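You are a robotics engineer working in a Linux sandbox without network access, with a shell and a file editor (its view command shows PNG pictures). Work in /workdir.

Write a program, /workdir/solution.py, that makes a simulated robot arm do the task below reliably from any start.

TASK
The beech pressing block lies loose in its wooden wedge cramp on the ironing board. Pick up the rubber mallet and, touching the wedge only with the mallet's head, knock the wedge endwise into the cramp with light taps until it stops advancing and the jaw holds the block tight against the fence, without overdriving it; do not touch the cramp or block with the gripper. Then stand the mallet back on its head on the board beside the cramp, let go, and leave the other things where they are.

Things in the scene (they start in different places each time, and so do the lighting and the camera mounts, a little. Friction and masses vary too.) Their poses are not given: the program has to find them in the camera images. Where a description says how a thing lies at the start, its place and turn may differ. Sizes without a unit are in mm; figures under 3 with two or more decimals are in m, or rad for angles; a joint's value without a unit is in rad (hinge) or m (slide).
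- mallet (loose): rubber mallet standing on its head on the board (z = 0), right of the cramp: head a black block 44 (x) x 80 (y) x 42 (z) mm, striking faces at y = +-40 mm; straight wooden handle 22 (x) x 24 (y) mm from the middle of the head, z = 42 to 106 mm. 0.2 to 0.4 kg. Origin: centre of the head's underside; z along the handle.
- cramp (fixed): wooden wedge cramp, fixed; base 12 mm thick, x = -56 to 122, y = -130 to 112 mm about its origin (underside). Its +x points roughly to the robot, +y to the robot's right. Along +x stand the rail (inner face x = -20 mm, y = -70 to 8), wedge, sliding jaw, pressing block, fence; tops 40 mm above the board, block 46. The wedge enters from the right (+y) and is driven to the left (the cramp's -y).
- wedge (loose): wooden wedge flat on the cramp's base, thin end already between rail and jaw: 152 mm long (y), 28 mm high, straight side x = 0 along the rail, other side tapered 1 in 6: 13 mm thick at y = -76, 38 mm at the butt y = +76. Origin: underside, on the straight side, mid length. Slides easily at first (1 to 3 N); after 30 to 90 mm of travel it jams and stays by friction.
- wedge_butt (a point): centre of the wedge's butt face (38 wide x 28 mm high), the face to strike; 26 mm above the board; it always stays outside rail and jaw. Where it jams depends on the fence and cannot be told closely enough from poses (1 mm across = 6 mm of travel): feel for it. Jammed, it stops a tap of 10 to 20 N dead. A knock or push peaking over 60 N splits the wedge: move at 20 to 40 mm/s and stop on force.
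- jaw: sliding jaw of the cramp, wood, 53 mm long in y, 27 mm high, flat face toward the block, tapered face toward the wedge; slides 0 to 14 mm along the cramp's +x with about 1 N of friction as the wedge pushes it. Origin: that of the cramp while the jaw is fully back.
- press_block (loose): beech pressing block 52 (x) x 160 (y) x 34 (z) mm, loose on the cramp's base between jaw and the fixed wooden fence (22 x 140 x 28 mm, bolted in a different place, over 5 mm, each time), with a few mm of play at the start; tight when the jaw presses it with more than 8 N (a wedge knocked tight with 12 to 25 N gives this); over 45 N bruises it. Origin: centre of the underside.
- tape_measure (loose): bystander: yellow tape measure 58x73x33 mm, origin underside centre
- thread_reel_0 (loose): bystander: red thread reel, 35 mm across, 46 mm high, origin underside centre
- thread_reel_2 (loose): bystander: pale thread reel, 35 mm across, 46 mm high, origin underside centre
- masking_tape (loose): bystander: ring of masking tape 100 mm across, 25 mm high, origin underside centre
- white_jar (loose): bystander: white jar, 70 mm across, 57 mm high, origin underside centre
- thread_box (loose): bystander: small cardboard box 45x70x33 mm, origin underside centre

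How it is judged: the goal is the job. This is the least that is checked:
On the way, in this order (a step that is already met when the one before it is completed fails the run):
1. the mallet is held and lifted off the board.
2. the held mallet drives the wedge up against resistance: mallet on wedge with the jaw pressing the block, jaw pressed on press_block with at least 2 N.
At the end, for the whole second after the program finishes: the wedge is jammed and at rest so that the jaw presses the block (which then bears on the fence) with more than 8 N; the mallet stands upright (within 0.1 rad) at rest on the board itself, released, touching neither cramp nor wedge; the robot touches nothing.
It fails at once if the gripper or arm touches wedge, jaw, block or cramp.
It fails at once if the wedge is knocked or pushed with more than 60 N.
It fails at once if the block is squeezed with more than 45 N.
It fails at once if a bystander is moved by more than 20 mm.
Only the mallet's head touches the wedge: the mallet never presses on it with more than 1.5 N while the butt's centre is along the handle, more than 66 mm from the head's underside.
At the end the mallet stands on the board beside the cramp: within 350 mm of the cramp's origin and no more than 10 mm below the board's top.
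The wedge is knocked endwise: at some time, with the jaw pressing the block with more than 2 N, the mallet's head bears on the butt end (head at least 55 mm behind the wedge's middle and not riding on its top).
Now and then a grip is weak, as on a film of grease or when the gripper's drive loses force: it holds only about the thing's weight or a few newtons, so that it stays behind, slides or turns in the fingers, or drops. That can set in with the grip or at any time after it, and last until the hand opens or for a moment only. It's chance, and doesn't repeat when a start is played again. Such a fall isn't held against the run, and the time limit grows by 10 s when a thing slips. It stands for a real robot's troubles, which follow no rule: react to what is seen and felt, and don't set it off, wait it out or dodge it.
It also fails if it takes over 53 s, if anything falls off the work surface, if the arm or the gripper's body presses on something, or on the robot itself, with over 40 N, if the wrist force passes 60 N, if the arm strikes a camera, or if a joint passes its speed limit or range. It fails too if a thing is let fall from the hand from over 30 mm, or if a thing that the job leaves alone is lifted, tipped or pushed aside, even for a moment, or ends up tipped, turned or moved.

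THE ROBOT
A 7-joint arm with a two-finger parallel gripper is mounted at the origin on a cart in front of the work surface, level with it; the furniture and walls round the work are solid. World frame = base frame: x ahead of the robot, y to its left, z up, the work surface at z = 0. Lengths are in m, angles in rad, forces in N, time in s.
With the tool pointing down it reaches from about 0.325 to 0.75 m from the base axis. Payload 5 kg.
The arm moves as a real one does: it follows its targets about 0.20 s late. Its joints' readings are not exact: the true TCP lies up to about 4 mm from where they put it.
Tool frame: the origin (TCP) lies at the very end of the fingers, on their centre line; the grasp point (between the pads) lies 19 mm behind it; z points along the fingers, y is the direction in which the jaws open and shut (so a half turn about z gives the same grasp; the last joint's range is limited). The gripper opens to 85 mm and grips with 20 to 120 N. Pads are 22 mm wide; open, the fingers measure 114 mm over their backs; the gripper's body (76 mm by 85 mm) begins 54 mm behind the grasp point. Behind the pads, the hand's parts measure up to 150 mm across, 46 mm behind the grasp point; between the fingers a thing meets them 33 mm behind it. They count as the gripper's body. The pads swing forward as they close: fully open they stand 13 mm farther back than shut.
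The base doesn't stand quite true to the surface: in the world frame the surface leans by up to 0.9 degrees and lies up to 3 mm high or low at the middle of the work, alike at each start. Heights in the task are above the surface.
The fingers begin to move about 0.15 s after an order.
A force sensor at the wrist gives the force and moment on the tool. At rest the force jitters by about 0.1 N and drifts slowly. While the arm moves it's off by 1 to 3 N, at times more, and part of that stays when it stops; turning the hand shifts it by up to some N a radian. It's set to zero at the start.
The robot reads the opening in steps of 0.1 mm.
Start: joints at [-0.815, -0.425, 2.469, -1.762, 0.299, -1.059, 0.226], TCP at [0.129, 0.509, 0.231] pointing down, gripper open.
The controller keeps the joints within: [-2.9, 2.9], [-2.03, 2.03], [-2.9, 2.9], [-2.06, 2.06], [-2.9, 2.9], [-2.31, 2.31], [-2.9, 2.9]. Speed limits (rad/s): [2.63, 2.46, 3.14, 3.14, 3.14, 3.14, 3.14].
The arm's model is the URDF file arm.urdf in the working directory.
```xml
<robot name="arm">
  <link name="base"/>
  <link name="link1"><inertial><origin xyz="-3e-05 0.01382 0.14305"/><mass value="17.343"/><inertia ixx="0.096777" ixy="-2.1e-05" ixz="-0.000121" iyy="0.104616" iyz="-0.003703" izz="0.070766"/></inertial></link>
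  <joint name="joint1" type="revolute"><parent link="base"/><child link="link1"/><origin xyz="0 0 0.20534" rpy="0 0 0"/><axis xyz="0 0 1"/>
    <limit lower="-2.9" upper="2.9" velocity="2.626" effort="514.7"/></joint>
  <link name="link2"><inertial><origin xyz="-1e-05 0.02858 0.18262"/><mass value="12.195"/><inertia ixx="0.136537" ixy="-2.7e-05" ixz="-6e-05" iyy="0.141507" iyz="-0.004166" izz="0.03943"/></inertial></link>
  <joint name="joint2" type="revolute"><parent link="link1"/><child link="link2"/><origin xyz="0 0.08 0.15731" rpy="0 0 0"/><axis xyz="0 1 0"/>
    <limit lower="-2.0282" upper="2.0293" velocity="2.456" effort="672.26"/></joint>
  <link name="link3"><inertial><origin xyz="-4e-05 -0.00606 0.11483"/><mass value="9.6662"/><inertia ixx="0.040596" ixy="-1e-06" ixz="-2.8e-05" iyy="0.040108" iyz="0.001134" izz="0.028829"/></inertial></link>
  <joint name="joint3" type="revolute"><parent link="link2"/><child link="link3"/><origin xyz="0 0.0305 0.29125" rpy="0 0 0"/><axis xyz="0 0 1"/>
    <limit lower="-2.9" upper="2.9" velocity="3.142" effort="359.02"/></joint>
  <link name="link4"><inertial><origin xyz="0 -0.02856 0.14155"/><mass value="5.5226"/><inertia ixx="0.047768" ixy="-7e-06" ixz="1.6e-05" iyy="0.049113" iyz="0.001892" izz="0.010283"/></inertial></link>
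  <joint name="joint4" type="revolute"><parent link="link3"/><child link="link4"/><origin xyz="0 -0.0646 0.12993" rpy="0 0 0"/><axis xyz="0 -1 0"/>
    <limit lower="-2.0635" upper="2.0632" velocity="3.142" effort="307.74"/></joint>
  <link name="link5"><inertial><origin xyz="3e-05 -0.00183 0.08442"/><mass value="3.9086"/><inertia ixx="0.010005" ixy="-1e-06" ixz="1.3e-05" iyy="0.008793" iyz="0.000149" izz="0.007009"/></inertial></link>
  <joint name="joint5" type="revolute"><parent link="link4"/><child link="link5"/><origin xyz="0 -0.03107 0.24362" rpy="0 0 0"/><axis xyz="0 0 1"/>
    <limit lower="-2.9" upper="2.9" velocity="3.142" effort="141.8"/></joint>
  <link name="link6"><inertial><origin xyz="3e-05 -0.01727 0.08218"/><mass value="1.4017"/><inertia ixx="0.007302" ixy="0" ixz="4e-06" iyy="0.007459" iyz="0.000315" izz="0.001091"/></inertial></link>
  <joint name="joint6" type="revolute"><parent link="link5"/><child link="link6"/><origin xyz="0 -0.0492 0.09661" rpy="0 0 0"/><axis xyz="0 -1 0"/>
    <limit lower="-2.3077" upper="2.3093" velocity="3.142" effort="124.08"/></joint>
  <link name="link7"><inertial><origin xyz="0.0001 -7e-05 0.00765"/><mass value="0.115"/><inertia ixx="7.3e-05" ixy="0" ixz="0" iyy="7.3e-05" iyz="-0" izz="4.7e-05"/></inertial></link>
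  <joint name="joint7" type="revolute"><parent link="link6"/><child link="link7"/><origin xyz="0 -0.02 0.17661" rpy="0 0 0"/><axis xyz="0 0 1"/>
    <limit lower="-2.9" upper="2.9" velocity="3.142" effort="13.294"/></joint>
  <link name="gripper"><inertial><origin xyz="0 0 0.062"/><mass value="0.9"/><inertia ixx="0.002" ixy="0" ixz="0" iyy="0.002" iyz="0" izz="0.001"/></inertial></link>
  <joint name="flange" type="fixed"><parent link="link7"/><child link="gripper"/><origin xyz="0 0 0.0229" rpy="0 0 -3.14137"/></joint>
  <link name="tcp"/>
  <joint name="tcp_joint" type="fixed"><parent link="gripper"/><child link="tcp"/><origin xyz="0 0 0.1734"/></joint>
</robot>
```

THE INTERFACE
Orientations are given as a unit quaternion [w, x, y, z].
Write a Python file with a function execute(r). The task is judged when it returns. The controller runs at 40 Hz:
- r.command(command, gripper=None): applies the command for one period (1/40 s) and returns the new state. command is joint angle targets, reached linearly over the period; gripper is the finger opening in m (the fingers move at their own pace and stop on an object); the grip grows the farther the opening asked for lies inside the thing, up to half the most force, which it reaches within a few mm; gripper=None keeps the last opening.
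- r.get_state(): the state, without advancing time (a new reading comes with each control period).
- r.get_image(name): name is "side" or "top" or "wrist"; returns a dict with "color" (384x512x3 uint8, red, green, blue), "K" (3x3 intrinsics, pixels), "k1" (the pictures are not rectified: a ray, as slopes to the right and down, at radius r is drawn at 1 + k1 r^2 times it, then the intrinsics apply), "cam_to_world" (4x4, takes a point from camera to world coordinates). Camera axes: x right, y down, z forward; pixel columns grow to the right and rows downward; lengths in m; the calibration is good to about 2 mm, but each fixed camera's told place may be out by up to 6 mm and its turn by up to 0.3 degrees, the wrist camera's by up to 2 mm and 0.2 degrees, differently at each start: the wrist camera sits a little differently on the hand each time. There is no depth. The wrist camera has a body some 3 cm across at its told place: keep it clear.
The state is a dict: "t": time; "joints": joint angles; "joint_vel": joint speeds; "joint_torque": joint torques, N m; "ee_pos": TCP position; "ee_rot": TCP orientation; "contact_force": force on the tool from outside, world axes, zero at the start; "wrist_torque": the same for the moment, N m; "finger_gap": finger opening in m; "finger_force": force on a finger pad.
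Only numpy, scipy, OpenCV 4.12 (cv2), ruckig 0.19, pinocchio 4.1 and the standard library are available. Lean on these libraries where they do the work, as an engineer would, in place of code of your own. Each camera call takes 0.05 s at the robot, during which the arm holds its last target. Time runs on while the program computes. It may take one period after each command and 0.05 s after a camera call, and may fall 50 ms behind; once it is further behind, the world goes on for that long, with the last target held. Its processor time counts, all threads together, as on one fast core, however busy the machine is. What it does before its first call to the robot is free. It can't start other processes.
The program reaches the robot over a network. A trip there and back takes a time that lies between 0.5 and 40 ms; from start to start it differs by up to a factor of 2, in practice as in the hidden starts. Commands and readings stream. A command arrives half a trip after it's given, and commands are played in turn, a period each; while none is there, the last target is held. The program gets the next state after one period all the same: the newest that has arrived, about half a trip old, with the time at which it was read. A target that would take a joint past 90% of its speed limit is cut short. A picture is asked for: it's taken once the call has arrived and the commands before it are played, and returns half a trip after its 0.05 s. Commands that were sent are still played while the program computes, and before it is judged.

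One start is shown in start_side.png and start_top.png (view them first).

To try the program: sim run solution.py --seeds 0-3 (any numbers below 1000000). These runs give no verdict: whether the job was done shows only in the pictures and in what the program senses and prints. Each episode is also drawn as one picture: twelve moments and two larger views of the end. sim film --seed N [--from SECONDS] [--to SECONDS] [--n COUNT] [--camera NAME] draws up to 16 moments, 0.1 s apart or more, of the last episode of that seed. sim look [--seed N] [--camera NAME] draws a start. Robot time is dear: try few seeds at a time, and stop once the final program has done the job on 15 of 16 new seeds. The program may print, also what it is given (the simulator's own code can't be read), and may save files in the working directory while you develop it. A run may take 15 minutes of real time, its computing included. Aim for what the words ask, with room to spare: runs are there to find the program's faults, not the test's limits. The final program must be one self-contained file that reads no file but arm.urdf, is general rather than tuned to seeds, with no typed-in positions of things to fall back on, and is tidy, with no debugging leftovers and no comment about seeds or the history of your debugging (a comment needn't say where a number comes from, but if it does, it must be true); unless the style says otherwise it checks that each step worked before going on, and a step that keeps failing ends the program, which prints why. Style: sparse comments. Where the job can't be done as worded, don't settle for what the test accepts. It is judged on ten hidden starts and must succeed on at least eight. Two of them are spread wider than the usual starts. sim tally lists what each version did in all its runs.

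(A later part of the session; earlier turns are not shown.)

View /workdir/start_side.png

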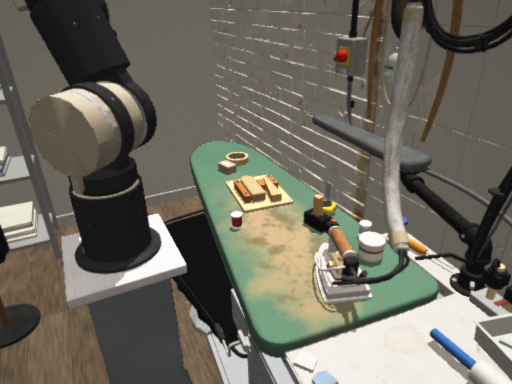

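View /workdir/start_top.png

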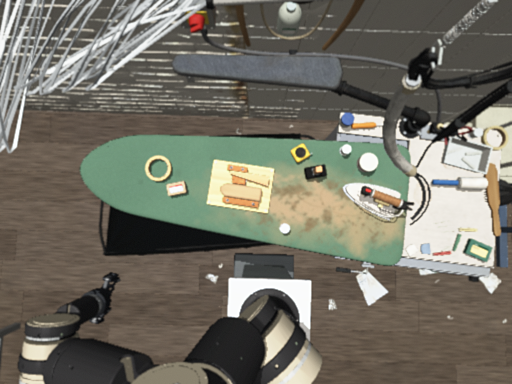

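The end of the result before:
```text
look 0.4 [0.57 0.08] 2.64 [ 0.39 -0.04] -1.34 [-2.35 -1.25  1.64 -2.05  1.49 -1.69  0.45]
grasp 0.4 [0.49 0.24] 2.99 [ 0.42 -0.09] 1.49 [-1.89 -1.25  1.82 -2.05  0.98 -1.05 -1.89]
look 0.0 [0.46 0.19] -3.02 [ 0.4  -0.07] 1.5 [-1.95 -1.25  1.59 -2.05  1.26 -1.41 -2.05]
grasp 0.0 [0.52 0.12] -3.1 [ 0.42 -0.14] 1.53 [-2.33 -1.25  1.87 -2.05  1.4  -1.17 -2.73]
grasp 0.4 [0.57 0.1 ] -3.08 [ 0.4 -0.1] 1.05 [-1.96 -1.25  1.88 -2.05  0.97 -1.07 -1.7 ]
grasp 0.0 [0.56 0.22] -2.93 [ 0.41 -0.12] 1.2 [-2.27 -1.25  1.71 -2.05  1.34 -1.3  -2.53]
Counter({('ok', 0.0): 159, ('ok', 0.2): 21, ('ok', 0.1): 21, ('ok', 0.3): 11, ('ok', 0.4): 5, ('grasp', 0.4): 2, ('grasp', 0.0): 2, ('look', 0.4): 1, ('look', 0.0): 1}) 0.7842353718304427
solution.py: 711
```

```bash
cd /workdir; sed -n '1,135p' solution.py; echo ......; sed -n '295,760p' solution.py
```

```text
"""Knocks the wedge of the cramp tight with the mallet and stands the mallet back on the board."""
import itertools

import cv2
import numpy as np
import pinocchio as pin
from scipy.optimize import least_squares

cv2.setNumThreads(1)
inv, norm = np.linalg.inv, np.linalg.norm

MM = 1e-3
DT = 0.025
LAG = 0.23
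TIME_LIMIT = 53.0
JOINT_LIMITS = np.array([2.9, 2.03, 2.9, 2.06, 2.9, 2.31, 2.9])
SHOULDER = -1.25  # Keeps the elbow well under the chain that hangs from the ceiling.

OPEN, READY, SHUT = 0.085, 0.060, 0.010
LOOK_HEIGHT = 0.09
CARRY_HEIGHT = 0.055
STRIKE_X, STRIKE_HEIGHT = -0.004, 0.020
ENTRY_GAP, BACK_SWING = 0.008, 0.0075
TAP_SPEED, RETURN_SPEED = 0.035, 0.09
CONTACT_FORCE, FIRM_FORCE, STOP_FORCE = 6.0, 16.0, 24.0
TAP_STIFFNESS = 6000.0
# How much deeper the next tap goes for a given peak of the last one: even a dead stop stays near 20 N.
TAP_PEAKS, TAP_STEPS = (3, 8, 20, 32), (0.003, 0.0015, 0.0, -0.0014)
LAST_BUTT_Y = 0.009


class Failure(Exception):
    """The job can't go on."""


class Setback(Exception):
    """The mallet has to be put down and taken afresh."""


# ---------------------------------------------------------------- geometry

def frame(p=(0, 0, 0), rot=(0, 0, 0)):
    T = np.eye(4)
    T[:3, :3] = pin.exp3(np.array(rot, float))
    T[:3, 3] = p
    return T


def flat(x, y, z, yaw=0.0):
    return frame((x, y, z), (0, 0, yaw))


def up(z):
    return flat(0, 0, z)


def apply(T, points):
    return np.asarray(points, float) @ T[:3, :3].T + T[:3, 3]


def nudge(T, x):
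    return T @ frame(x[:3], x[3:6])


def blend(A, B, s):
    T = frame(rot=s * pin.log3(B[:3, :3] @ A[:3, :3].T)) @ A
    T[:3, 3] = A[:3, 3] + s * (B[:3, 3] - A[:3, 3])
    return T


def turn_between(A, B):
    return norm(pin.log3(A[:3, :3].T @ B[:3, :3]))


def yaw_of(T):
    return np.arctan2(T[1, 0], T[0, 0])


def tilt_of(T):
    return np.arccos(min(T[2, 2], 1.0))


def ease(u):
    u = np.clip(u, 0, 1)
    return u ** 3 * (10 - 15 * u + 6 * u * u)


def box(xs, ys, zs, chamfer=0.0):
    corners = np.array(list(itertools.product(xs, ys, zs)), float)
    inward = -chamfer * np.sign(corners - corners.mean(0))
    return MM * np.unique(np.vstack([corners + inward * (1 - e) for e in np.eye(3)]), axis=0)


def grid(centre, half, step, z):
    xs, ys = (c + step * np.arange(-round(h / step), round(h / step) + 1) for c, h in zip(centre, half))
    return np.stack(np.broadcast_arrays(xs[:, None], ys, z), -1)


def grasp(pitch):
    """The tool in the mallet's frame; the jaws shut along the blow, so that it bears on the pads' faces."""
    return frame((0, 0, 0.081), (0, np.pi - pitch, 0)) @ up(0.019)


def strike_pose(y, tilt=0.0):
    """The mallet in the cramp's frame, its face meeting the wedge's top edge at y; tilt raises its tail."""
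    return frame((STRIKE_X, y, 0.040), (tilt, 0, 0)) @ flat(0, 0.040, STRIKE_HEIGHT - 0.040)


def standing(mallet):
    """The same place, upright on the board, and of the two like turns the one nearer the cramp's."""
    return flat(*mallet[:2, 3], 0, (yaw_of(mallet) + np.pi / 2) % np.pi - np.pi / 2)


def is_resting(mallet, below):
    return tilt_of(mallet) < 0.06 and mallet[2, 3] < below


def right_of_base(points):
    """Which points, in the cramp's frame, lie off its base and on the butt's side."""
    outside = np.abs(points - BASE_MIDDLE)[..., :2] > np.ptp(BASE, axis=0)[:2] / 2 + 0.010
    return outside.any(-1) & (points[..., 1] > 0)


def under_head(mallet, points, margin):
    """Which points lie within the head's outline, and how far above its underside they are."""
    local = apply(inv(mallet), points)
    return np.all(np.abs(local[:, :2]) < np.array([0.022, 0.040]) + margin, axis=1), local[:, 2]


HEAD = box((-21.5, 21.5), (-39.5, 39.5), (0, 42), 3)
HANDLE = box((-11, 11), (-12, 12), (42, 106), 3)
BASE = box((-56, 122), (-130, 112), (0, 12))
BASE_MIDDLE, BASE_END, BASE_TOP = BASE.mean(0), BASE[:, 1].max(), BASE[:, 2].max()
BLOCK_TOP = grid((0.068, 0), (0.036, 0.080), 0.004, 0.046).reshape(-1, 3)
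# Screw heads in the cramp's frame; the last two move with the fence.
......
    best = np.arange(len(points)), (rise * (1 - 0.3 * (steps / reach) ** 2)).argmax(1)
    return line[best], rise[best] > least


def fit_mallet(view, guess, slack):
    """The mallet's pose and the share of its outline that fits; slack is the guess's spread in shift and turn."""
    # Log images ignore shadows while searching; linear ones place the edges without bias.
    coarse = (view.light, 0.15), (view.blueness, 0.1)
    fine = (view.rgb[..., 1].copy(), 5), (view.rgb[..., 2] - view.rgb[..., 0], 6)
    x = np.zeros(6)
    for reach, (dark, wood) in ((14, coarse), (8, coarse), (4, coarse), (2.5, fine)):
        T = nudge(guess, x)
        *head, _ = silhouette(view, T, HEAD)
        *handle, cover = silhouette(view, T, HANDLE)
        showing = [cv2.pointPolygonTest(cover, tuple(p), True) < -4 for p in view.project(apply(T, head[0]))]
        found = [(*part, *find_edges(view, T, *part, image, reach, least))
                 for part, (image, least) in (([a[showing] for a in head], dark), (handle, wood))]
        points, normals, edges, good = (np.concatenate(column) for column in zip(*found))

        def errors(x):
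            return ((view.project(apply(nudge(guess, x), points)) - edges) * normals).sum(1)

        for _ in range(3):
            weight = good * 0.5 / np.hypot(1, errors(x) / (0.25 * reach))
            x = least_squares(lambda x: np.r_[weight * errors(x), x / slack], x, method="lm", max_nfev=3).x
    return nudge(guess, x), np.mean(good & (np.abs(errors(x)) < 1.5))


def best_fit(view, guesses, slack):
    best = None, -1.0
    for guess in guesses:
        best = max(best, fit_mallet(view, guess, slack), key=lambda fit: fit[1])
        if best[1] > 0.84:
            break
    return best


# ---------------------------------------------------------------- arm

class Arm:
    def __init__(self, robot):
        self.model = pin.buildModelFromUrdf("arm.urdf")
        self.data = self.model.createData()
        self.tcp = self.model.getFrameId("tcp")
        self.robot = robot
        self.state = robot.get_state()
        self.q = np.array(self.state["joints"])
        self.target = self.fk(self.q)
        self.mount = inv(self.target) @ robot.get_image("wrist")["cam_to_world"]

    @property
    def force(self):
        return np.array(self.state["contact_force"])

    @property
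    def tool(self):
        return self.fk(np.array(self.state["joints"]))

    def fk(self, q):
        pin.framesForwardKinematics(self.model, self.data, q)
        return self.data.oMf[self.tcp].homogeneous.copy()

    def ik(self, T, seed):
        """Joint angles for T and their least room to a limit, which is negative if T is out of reach."""
        q = seed.copy()
        q[1] = SHOULDER
        for _ in range(40):
            now = self.fk(q)
            error = np.r_[T[:3, 3] - now[:3, 3], pin.log3(T[:3, :3] @ now[:3, :3].T)]
            if np.abs(error).max() < 1e-6:
                return q, (JOINT_LIMITS - np.abs(q)).min()
            J = pin.computeFrameJacobian(self.model, self.data, q, self.tcp, pin.LOCAL_WORLD_ALIGNED)
            J[:, 1] = 0
            change = J.T @ np.linalg.solve(J @ J.T + 1e-5 * np.eye(6), error)
            q += change / max(1.0, np.abs(change).max() / 0.3)
        return q, -1.0

    def solve(self, T, seed):
        q, room = self.ik(T, seed)
        if room < 0.01:
            raise Failure(f"{T[:3, 3].round(3)} is out of reach")
        return q

    def step(self, T=None, opening=None):
        if T is not None:
            self.q, self.target = self.solve(T, self.q), T
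        self.state = self.robot.command(self.q, gripper=opening)

    def wait(self, seconds, until=lambda: False):
        for _ in range(round(seconds / DT)):
            if until():
                return
            self.step()

    def settle(self, within=0.001):
        self.wait(0.6, lambda: norm(self.state["ee_pos"] - self.target[:3, 3]) < within
                  and turn_between(self.tool, self.target) < 10 * within)

    def swing_to(self, T):
        """From the start: drops the elbow, then turns about the base."""
        start = self.q
        low = self.solve(up(-0.04) @ self.target, start)
        seed = low.copy()
        seed[0] += np.arctan2(T[1, 3], T[0, 3]) - np.arctan2(self.target[1, 3], self.target[0, 3])
        end = self.solve(T, seed)
        for t in DT * np.arange(1, 97):
            self.q = start + (low - start) * ease(t / 1.4) + (end - low) * ease((t - 0.6) / 1.8)
            self.step()
        self.target = T

    def move(self, T, speed=0.4, watch=lambda: None):
        """A straight move that backs off, and a little up, if it meets something or watch objects."""
        start, preload = self.target, 0.0
        length = norm(T[:3, 3] - start[:3, 3])
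        time = max(1.875 * length / speed, np.sqrt(5.8 * length / 1.2), 1.875 * turn_between(start, T) / 1.3, DT)
        count = int(np.ceil(time / DT))
        for i in range(1, count + 1):
            self.step(blend(start, T, ease(i / count)))
            if i <= 4:
                preload = max(preload, norm(self.force))
            try:
                watch()
                if norm(self.force) > preload + 12:
                    raise Setback("something is in the way")
            except Setback:
                self.back_off(blend(start, T, ease((i - 1.5 * LAG / DT) / count)))
                raise

    def back_off(self, T):
        here = self.target
        T = up(max(0.0, here[2, 3] + 0.002 - T[2, 3])) @ T
        for s in (0.25, 0.5, 0.75, 1):
            self.step(blend(here, T, s))

    def feel_down(self, depth):
        """Creeps down until the load is taken from the hand; says whether it was."""
        start, speed = self.target, 0.004
        rest = []
        for t in np.arange(DT, depth / speed + LAG, DT):
            self.step(up(-min(speed * t, depth)) @ start)
            if len(rest) < 6:
                rest.append(self.force[2])
            if self.force[2] > min(np.median(rest) + 2.0, 4.0):
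                self.step(up(self.state["ee_pos"][2] - start[2, 3]) @ start)
                return True
        return False

    def grip(self):
        """Shuts slowly at the last, as the swinging pads would otherwise ram the mallet into the board."""
        self.step(opening=0.030)
        self.wait(0.15)
        for opening in np.linspace(0.030, 0.020, 16):
            self.step(opening=opening)
        self.step(opening=SHUT)
        self.wait(0.5, lambda: self.state["finger_force"] > 50)
        self.wait(0.05)

    def look(self, from_tool=False):
        view = View(self.robot.get_image("wrist"))
        if from_tool:
            view.T = self.mount
        return view


# ---------------------------------------------------------------- job

class Job:
    """Poses of the mallet are kept in the cramp's frame, whose z = 0 is the board's top."""

    def __init__(self, robot):
        self.arm = Arm(robot)
        self.cramp = self.mallet = self.butt = None
        self.bystanders = self.off_board = None
        self.hold = None
        self.pitch = 0.0
        self.tight = False

    def run(self):
        self.survey()
        for _ in range(9):
            try:
                if self.hold is not None:
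                    self.set_down()
                self.find_mallet()
                if self.tight and self.is_parked():
                    if self.arm.state["t"] < TIME_LIMIT - 5:
                        self.confirm_wedge()
                    return
                self.pick_up()
                if not self.tight:
                    self.drive_wedge()
            except Setback as reason:
                print(f"{self.arm.state['t']:.1f} s: {reason}; trying again")
        raise Failure("too many setbacks")

    def survey(self):
        top = View(self.arm.robot.get_image("top"))
        cells = grid((0.53, 0.05), (0.24, 0.42), 0.005, 0.02)
        rough, score = match(top, CRAMP_LOOK, cells, np.pi + np.arange(-0.9, 0.91, 0.1))
        if score < 0.45:
            raise Failure("the cramp is not in sight")
        rough, _ = match(top, CRAMP_LOOK, grid(rough[:2, 3], (0.012, 0.012), 0.002, 0.02),
                         yaw_of(rough) + np.arange(-0.08, 0.081, 0.02))
        allowed = board_mask(top, cells) & right_of_base(apply(inv(rough), cells))
        mallet, score = match(top, MALLET_LOOK, cells, np.pi + np.arange(-1.5, 1.6, 0.2), allowed)
        if score < 0.4:
            raise Failure("the mallet is not in sight")

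        self.arm.swing_to(rough @ OVERVIEW)
        for shift in ((0, 0, 0), (0, 0.04, -0.01), (0.01, -0.04, -0.01), (-0.03, 0, 0.02)):
            self.arm.move(rough @ flat(*shift) @ OVERVIEW)
            self.arm.settle()
            view = self.arm.look()
            self.cramp = fit_cramp(view, rough)
            self.butt = None if self.cramp is None else find_butt(view, self.cramp)
            if self.butt is not None:
                break
        else:
            raise Failure("the cramp and its wedge can't be made out")

        # The cramp ties the top camera's picture to the wrist camera's.
        seen_from_top = self.cramp.copy()
        seen_from_top[:3, 3] += apply(rough, BASE_MIDDLE) - apply(self.cramp, BASE_MIDDLE)
        self.bystanders, self.off_board = find_bystanders(top, seen_from_top, mallet)
        self.mallet = standing(inv(seen_from_top) @ mallet)

    def choose_pitch(self):
        """Leans the hand about the jaws' axis if the arm can't fold enough to work upright."""
        poses = [self.mallet, up(LOOK_HEIGHT) @ self.mallet, strike_pose(LAST_BUTT_Y), strike_pose(BASE_END + 0.02)]

        def room(pitch):
            return min(0.08, *(self.arm.ik(self.cramp @ T @ grasp(pitch), self.arm.q)[1] for T in poses))

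        self.pitch = max((0.0, 0.1, 0.2, 0.3, 0.4), key=room)

    def find_mallet(self):
        self.mallet = last = standing(self.mallet)
        self.choose_pitch()
        self.arm.step(opening=OPEN)
        for height in (LOOK_HEIGHT, LOOK_HEIGHT + 0.05):
            self.rise_to(height)
            self.arm.move(self.cramp @ up(height) @ last @ grasp(self.pitch))
            self.arm.settle()
            view = self.arm.look()
            if self.spot_mallet(view, 0.03, 0.4) or self.spot_mallet(view, 0.15, 1.6):
                return
        raise Failure("the mallet is not to be seen standing on its head")

    def spot_mallet(self, view, spread, turn):
        last = self.cramp @ self.mallet
        guess, _ = match(view, MALLET_LOOK, grid(last[:2, 3], (spread, spread), 0.003, 0.02),
                         yaw_of(last) + np.arange(-turn, turn + 0.01, 0.1))
        guess = self.cramp @ standing(inv(self.cramp) @ guess)
        found, support = best_fit(view, [guess @ T for T in STANCES], (0.01, 0.01, 0.01, 0.2, 0.2, 0.2))
        if support < 0.7 or tilt_of(found) > 0.5:
            return False
        if is_resting(inv(self.cramp) @ found, 0.006):
            found, _ = fit_mallet(view, self.cramp @ standing(inv(self.cramp) @ found), (0.01, 0.01, MM, MM, MM, 0.2))
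        self.mallet = inv(self.cramp) @ found
        return True

    def rise_to(self, height):
        """Goes straight up until the hand is that far above where it grasps a standing mallet."""
        lack = height + grasp(0)[2, 3] - (inv(self.cramp) @ self.arm.target)[2, 3]
        if lack > 0.01:
            self.arm.move(up(lack) @ self.arm.target)

    def pick_up(self):
        arm = self.arm
        self.choose_pitch()
        above = self.cramp @ self.mallet @ up(LOOK_HEIGHT - 0.025) @ grasp(self.pitch)
        arm.step(opening=READY)
        if turn_between(above, arm.target) > 0.25 or norm(above[:2, 3] - arm.target[:2, 3]) > 0.012:
            arm.move(above)
        arm.move(self.cramp @ self.mallet @ grasp(self.pitch), speed=0.17)
        arm.settle()
        self.hold = inv(grasp(self.pitch))
        arm.grip()
        self.watch_grip()
        self.hold = self.check_hold(0.008)
        self.bring(up(CARRY_HEIGHT) @ standing(self.mallet), speed=0.15)
        arm.settle(0.003)
        self.hold = self.check_hold()

    def in_hand(self):
        return self.arm.state["finger_gap"] > 0.021

    def watch_presence(self):
        if not self.in_hand():
            raise Setback("the mallet is not in the hand")

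    def grip_is_firm(self):
        return self.arm.state["finger_force"] > 45 and self.arm.state["finger_gap"] < 0.0255

    def watch_grip(self):
        self.watch_presence()
        if not self.grip_is_firm():
            raise Setback("the grip is weak")

    def see_hold(self, slides=(0.0,)):
        """The mallet in the tool's frame, or None if it isn't near any of the given slides."""
        hold, support = best_fit(self.arm.look(from_tool=True), [self.hold @ up(-slide) for slide in slides],
                                 (0.005, 0.003, 0.008, 0.05, 0.15, 0.03))
        return hold if support > 0.6 else None

    def check_hold(self, allowed=0.0035):
        hold = self.see_hold()
        if hold is None or norm(apply(hold, HEAD) - apply(self.hold, HEAD), axis=1).max() > allowed:
            raise Setback("the mallet has moved in the hand")
        return hold

    def tool_for(self, mallet):
        return self.cramp @ mallet @ inv(self.hold)

    def held_pose(self):
        return inv(self.cramp) @ self.arm.target @ self.hold

    def bring(self, mallet, speed=0.2, watch=None):
        self.arm.move(self.tool_for(mallet), speed, watch or self.watch_grip)

    def carry_over(self, goal, least=0.0, watch=None):
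        """Takes the mallet to above goal, as low as what lies on the way allows."""
        start, tops = self.held_pose(), np.vstack([self.bystanders, BLOCK_TOP])
        height = max(start[2, 3] + 0.003, least)
        for s in np.linspace(0, 1, 16):
            below, _ = under_head(blend(standing(start), standing(goal), s), tops, 0.008)
            height = max(height, tops[below, 2].max(initial=-1) + 0.012)
        if height > start[2, 3] + 0.005:
            self.bring(up(height - start[2, 3]) @ start, watch=watch)
        self.bring(up(height - goal[2, 3]) @ goal, watch=watch)
        self.arm.settle(0.002)

    def clearing_tilt(self, y):
        """The least tilt at which the mallet's tail clears whatever stands behind the wedge."""
        for tilt in np.arange(0, 0.65, 0.1):
            below, rise = under_head(strike_pose(y, tilt), self.bystanders, 0.008)
            if not np.any(below & (rise > -0.004)):
                return tilt
        raise Failure("there is no room for the mallet behind the wedge")

    def drive_wedge(self):
        y = self.butt + ENTRY_GAP
        tilt = self.clearing_tilt(y)
        self.carry_over(strike_pose(y, tilt), CARRY_HEIGHT)
        self.hold = self.check_hold()
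        self.bring(strike_pose(y, tilt), speed=0.07)
        self.arm.settle()
        self.check_hold()

        aim, last_firm = self.butt, None
        for count in itertools.count(1):
            y, peak, reached = self.tap(y, aim, tilt)
            if peak > CONTACT_FORCE or count % 2 == 0:
                self.check_hold()
                self.butt = min(self.butt, reached + peak / (3 * TAP_STIFFNESS))
            if peak > FIRM_FORCE:
                if last_firm is not None and last_firm - reached < 0.0004:
                    self.tight = True
                    print(f"the wedge stopped at y = {self.butt / MM:.0f} mm after {count} taps, "
                          f"the last of {peak:.0f} N")
                    return
                last_firm = reached
            if reached < LAST_BUTT_Y or count > 60:
                raise Failure("the wedge does not jam")
            if tilt > 0 and peak < CONTACT_FORCE and self.clearing_tilt(y) == 0:
                tilt = 0.0
                self.bring(strike_pose(y))
                self.arm.settle()
            aim -= np.interp(peak, TAP_PEAKS, TAP_STEPS)

    def tap(self, start, aim, tilt):
        """One stroke from start to aim and back; returns where it ends, its peak force and how far it got."""
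        arm, axes = self.arm, (self.cramp @ strike_pose(0, tilt))[:3, :3]
        forces, depths = [], []

        def go(y):
            arm.step(self.tool_for(strike_pose(y, tilt)))
            self.watch_grip()
            forces.append(arm.force @ axes)
            depths.append((inv(self.cramp) @ arm.tool @ self.hold @ inv(strike_pose(0, tilt)))[1, 3])
            loads = np.array(forces) - np.median(forces[:5], axis=0)
            if norm(loads[-1, [0, 2]]) > 18:
                raise Setback("the mallet has caught on something")
            return loads[:, 1].max()

        try:
            for y in [*np.linspace(start, aim, int(np.ceil((start - aim) / (TAP_SPEED * DT))) + 1)[1:], aim, aim]:
                peak = go(y)
                if peak > STOP_FORCE:
                    break
            turned = y
            for i in itertools.count():
                met = peak > CONTACT_FORCE
                end = turned + BACK_SWING + met * peak / TAP_STIFFNESS
                if y >= end and i * DT > LAG * (2 if met else 1):
                    return y, peak, min(depths)
                y = min(end, y + RETURN_SPEED * DT)
                peak = go(y)
        except Setback:
            arm.back_off(self.tool_for(strike_pose(start, tilt)))
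            raise

    def is_free(self, mallet, margin):
        clear_of_cramp = apply(mallet, HEAD)[:, 1].min() > BASE_END + margin
        beside_cramp = not self.tight or norm(mallet[:2, 3]) < 0.34 - margin
        return (clear_of_cramp and beside_cramp and not under_head(mallet, self.bystanders, margin)[0].any()
                and not under_head(mallet, self.off_board, margin)[0].any())

    def is_parked(self):
        return is_resting(self.mallet, 0.006) and self.is_free(self.mallet, 0.003)

    def free_spot(self):
        here = standing(self.held_pose())
        shifts = grid((0, 0), (0.20, 0.20), 0.008, 0.0).reshape(-1, 3)
        for shift in shifts[np.argsort(norm(shifts, axis=1))]:
            spot = flat(*shift) @ here
            if self.is_free(spot, 0.016 if self.tight else 0.010) and self.arm.ik(self.tool_for(spot), self.arm.q)[1] > 0.04:
                return spot
        raise Failure("there is no free place for the mallet")

    def refresh_hold(self):
        """Follows the mallet wherever it has slid in the hand; says whether it was seen."""
        hold = self.see_hold((0, 0.008, 0.016, -0.008, 0.024, 0.032, 0.040))
        if hold is not None:
            self.hold = hold
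        return hold is not None

    def place_on_base(self):
        """The place on the cramp's base straight under the mallet, if there is a clear one."""
        here = standing(self.held_pose())
        front = apply(here, HEAD)[:, 1].min()
        blocked = under_head(here, np.vstack([self.bystanders, BLOCK_TOP]), 0.006)[0].any()
        if self.butt - 0.006 < front < BASE_END - 0.004 and abs(here[0, 3]) < 0.03 and not blocked:
            return up(BASE_TOP) @ here
        return None

    def set_down(self):
        """Lets go of a mallet that already rests on something; dragging it would jam it against the surface."""
        self.arm.wait(LAG)
        self.arm.settle()
        if self.in_hand():
            self.refresh_hold()
            on_base, held = self.place_on_base(), self.held_pose()
            if not is_resting(held, 0.0025 + (0 if on_base is None else BASE_TOP)):
                finishing = self.tight and self.grip_is_firm()
                self.lower_onto(self.free_spot() if finishing or on_base is None else on_base)
        self.let_go()

    def lower_onto(self, spot):
        """Lowers in stages, looking each time, since the mallet may be sliding; the last bit goes by feel."""
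        watch = self.watch_grip if self.grip_is_firm() else self.watch_presence
        self.carry_over(spot, watch=watch)
        for _ in range(4):
            doubt = 0.003 if self.refresh_hold() else 0.025
            height = self.held_pose()[2, 3] - spot[2, 3]
            if height < doubt + 0.001:
                break
            self.bring(up(max(doubt, 0.3 * height)) @ spot, speed=0.07, watch=watch)
            self.arm.settle(0.0006)
        if height > 0.001 and not self.arm.feel_down(height + 0.004):
            self.refresh_hold()
            if self.in_hand() and self.held_pose()[2, 3] > spot[2, 3] + 0.003:
                raise Setback("the mallet has met nothing to stand on")

    def let_go(self):
        self.mallet, self.hold = inv(self.cramp) @ self.arm.tool @ self.hold, None
```

```bash
cd /workdir; python3 - <<'E'
exec(open('dev/ed.py').read())
rep("LAST_BUTT_Y = 0.009","LAST_BUTT_Y = 0.006")
rep("TAP_STIFFNESS = 6000.0","TAP_STIFFNESS, GRIP_STIFFNESS = 6000.0, 18000.0")
rep("peak / (3 * TAP_STIFFNESS)","peak / GRIP_STIFFNESS")
rep("""        here = standing(self.held_pose())
        shifts =""","""        here, margin = standing(self.held_pose()), 0.016 if self.tight else 0.010
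        shifts =""")
rep("self.is_free(spot, 0.016 if self.tight else 0.010) and","self.is_free(spot, margin) and")
rep("if it meets something or watch objects.","if it meets something or watch raises a Setback.")
rep('''    """Poses of the mallet are kept in the cramp's frame, whose z = 0 is the board's top."""''','''    """Places are kept in the cramp's frame, whose z = 0 is the board's top; hold is the mallet in the tool's."""''')
E
awk 'length>120{print FILENAME": "FNR}' solution.py; tail -28 solution.py; sim run solution.py --seeds 100-107
```

```text
        if height > 0.001 and not self.arm.feel_down(height + 0.004):
            self.refresh_hold()
            if self.in_hand() and self.held_pose()[2, 3] > spot[2, 3] + 0.003:
                raise Setback("the mallet has met nothing to stand on")

    def let_go(self):
        self.mallet, self.hold = inv(self.cramp) @ self.arm.tool @ self.hold, None
        self.arm.step(opening=OPEN)
        self.arm.wait(1.0, lambda: self.arm.state["finger_gap"] > READY)

    def confirm_wedge(self):
        self.arm.move(self.cramp @ OVERVIEW)
        self.arm.settle()
        butt = find_butt(self.arm.look(), self.cramp)
        if butt is None:
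            print("the wedge could not be made out in the last picture")
        elif butt > self.butt + 0.004:
            self.butt, self.tight = butt, False
            raise Setback("the wedge is not where it was felt to stop")


def execute(r):
    try:
        Job(r).run()
    except (Failure, Setback) as reason:
        print(f"stopped: {reason}")
    else:
        print("done: the wedge is tight and the mallet stands beside the cramp")
seed 100: ran (38.86 s, 0.25 s of it while the program computed)
  peaks (forces smoothed over 0.04 s; joint_speed as a share of its limit): {'wrist_N': 19.05, 'joint_speed': 0.45}
  printed:
    the wedge stopped at y = 24 mm after 28 taps, the last of 20 N
    done: the wedge is tight and the mallet stands beside the cramp
seed 101: ran (33.81 s, 0.16 s of it while the program computed)
  peaks (forces smoothed over 0.04 s; joint_speed as a share of its limit): {'wrist_N': 16.44, 'joint_speed': 0.45}
  printed:
    the wedge stopped at y = 43 mm after 17 taps, the last of 18 N
    done: the wedge is tight and the mallet stands beside the cramp
seed 102: ran (35.32 s, 0.25 s of it while the program computed)
  peaks (forces smoothed over 0.04 s; joint_speed as a share of its limit): {'wrist_N': 18.46, 'joint_speed': 0.53}
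  printed:
    the wedge stopped at y = 32 mm after 24 taps, the last of 20 N
    done: the wedge is tight and the mallet stands beside the cramp
seed 103: ran (39.98 s, 0.23 s of it while the program computed)
  peaks (forces smoothed over 0.04 s; joint_speed as a share of its limit): {'wrist_N': 17.88, 'joint_speed': 0.53}
  printed:
    the wedge stopped at y = 27 mm after 28 taps, the last of 20 N
    done: the wedge is tight and the mallet stands beside the cramp
seed 104: ran (36.43 s, 0.14 s of it while the program computed)
  peaks (forces smoothed over 0.04 s; joint_speed as a share of its limit): {'wrist_N': 18.19, 'joint_speed': 0.47}
  printed:
    the wedge stopped at y = 40 mm after 25 taps, the last of 19 N
    done: the wedge is tight and the mallet stands beside the cramp
seed 105: ran (33.17 s, 0.14 s of it while the program computed)
  peaks (forces smoothed over 0.04 s; joint_speed as a share of its limit): {'wrist_N': 21.49, 'joint_speed': 0.46}
  printed:
    the wedge stopped at y = 40 mm after 19 taps, the last of 21 N
    done: the wedge is tight and the mallet stands beside the cramp
seed 106: ran (35.13 s, 0.14 s of it while the program computed)
  peaks (forces smoothed over 0.04 s; joint_speed as a share of its limit): {'wrist_N': 21.58, 'joint_speed': 0.46}
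  printed:
    the wedge stopped at y = 24 mm after 24 taps, the last of 19 N
    done: the wedge is tight and the mallet stands beside the cramp
seed 107: ran (33.93 s, 0.16 s of it while the program computed)
  peaks (forces smoothed over 0.04 s; joint_speed as a share of its limit): {'wrist_N': 25.17, 'joint_speed': 0.45}
  printed:
    the wedge stopped at y = 38 mm after 19 taps, the last of 21 N
    done: the wedge is tight and the mallet stands beside the cramp
seed 100 drawn, picture: /workdir/pics/film_34_100.png
seed 101 drawn, picture: /workdir/pics/film_34_101.png
seed 102 drawn, picture: /workdir/pics/film_34_102.png
seed 103 drawn, picture: /workdir/pics/film_34_103.png
seed 104 drawn, picture: /workdir/pics/film_34_104.png
seed 105 drawn, picture: /workdir/pics/film_34_105.png
seed 106 drawn, picture: /workdir/pics/film_34_106.png
seed 107 drawn, picture: /workdir/pics/film_34_107.png
8 run
```

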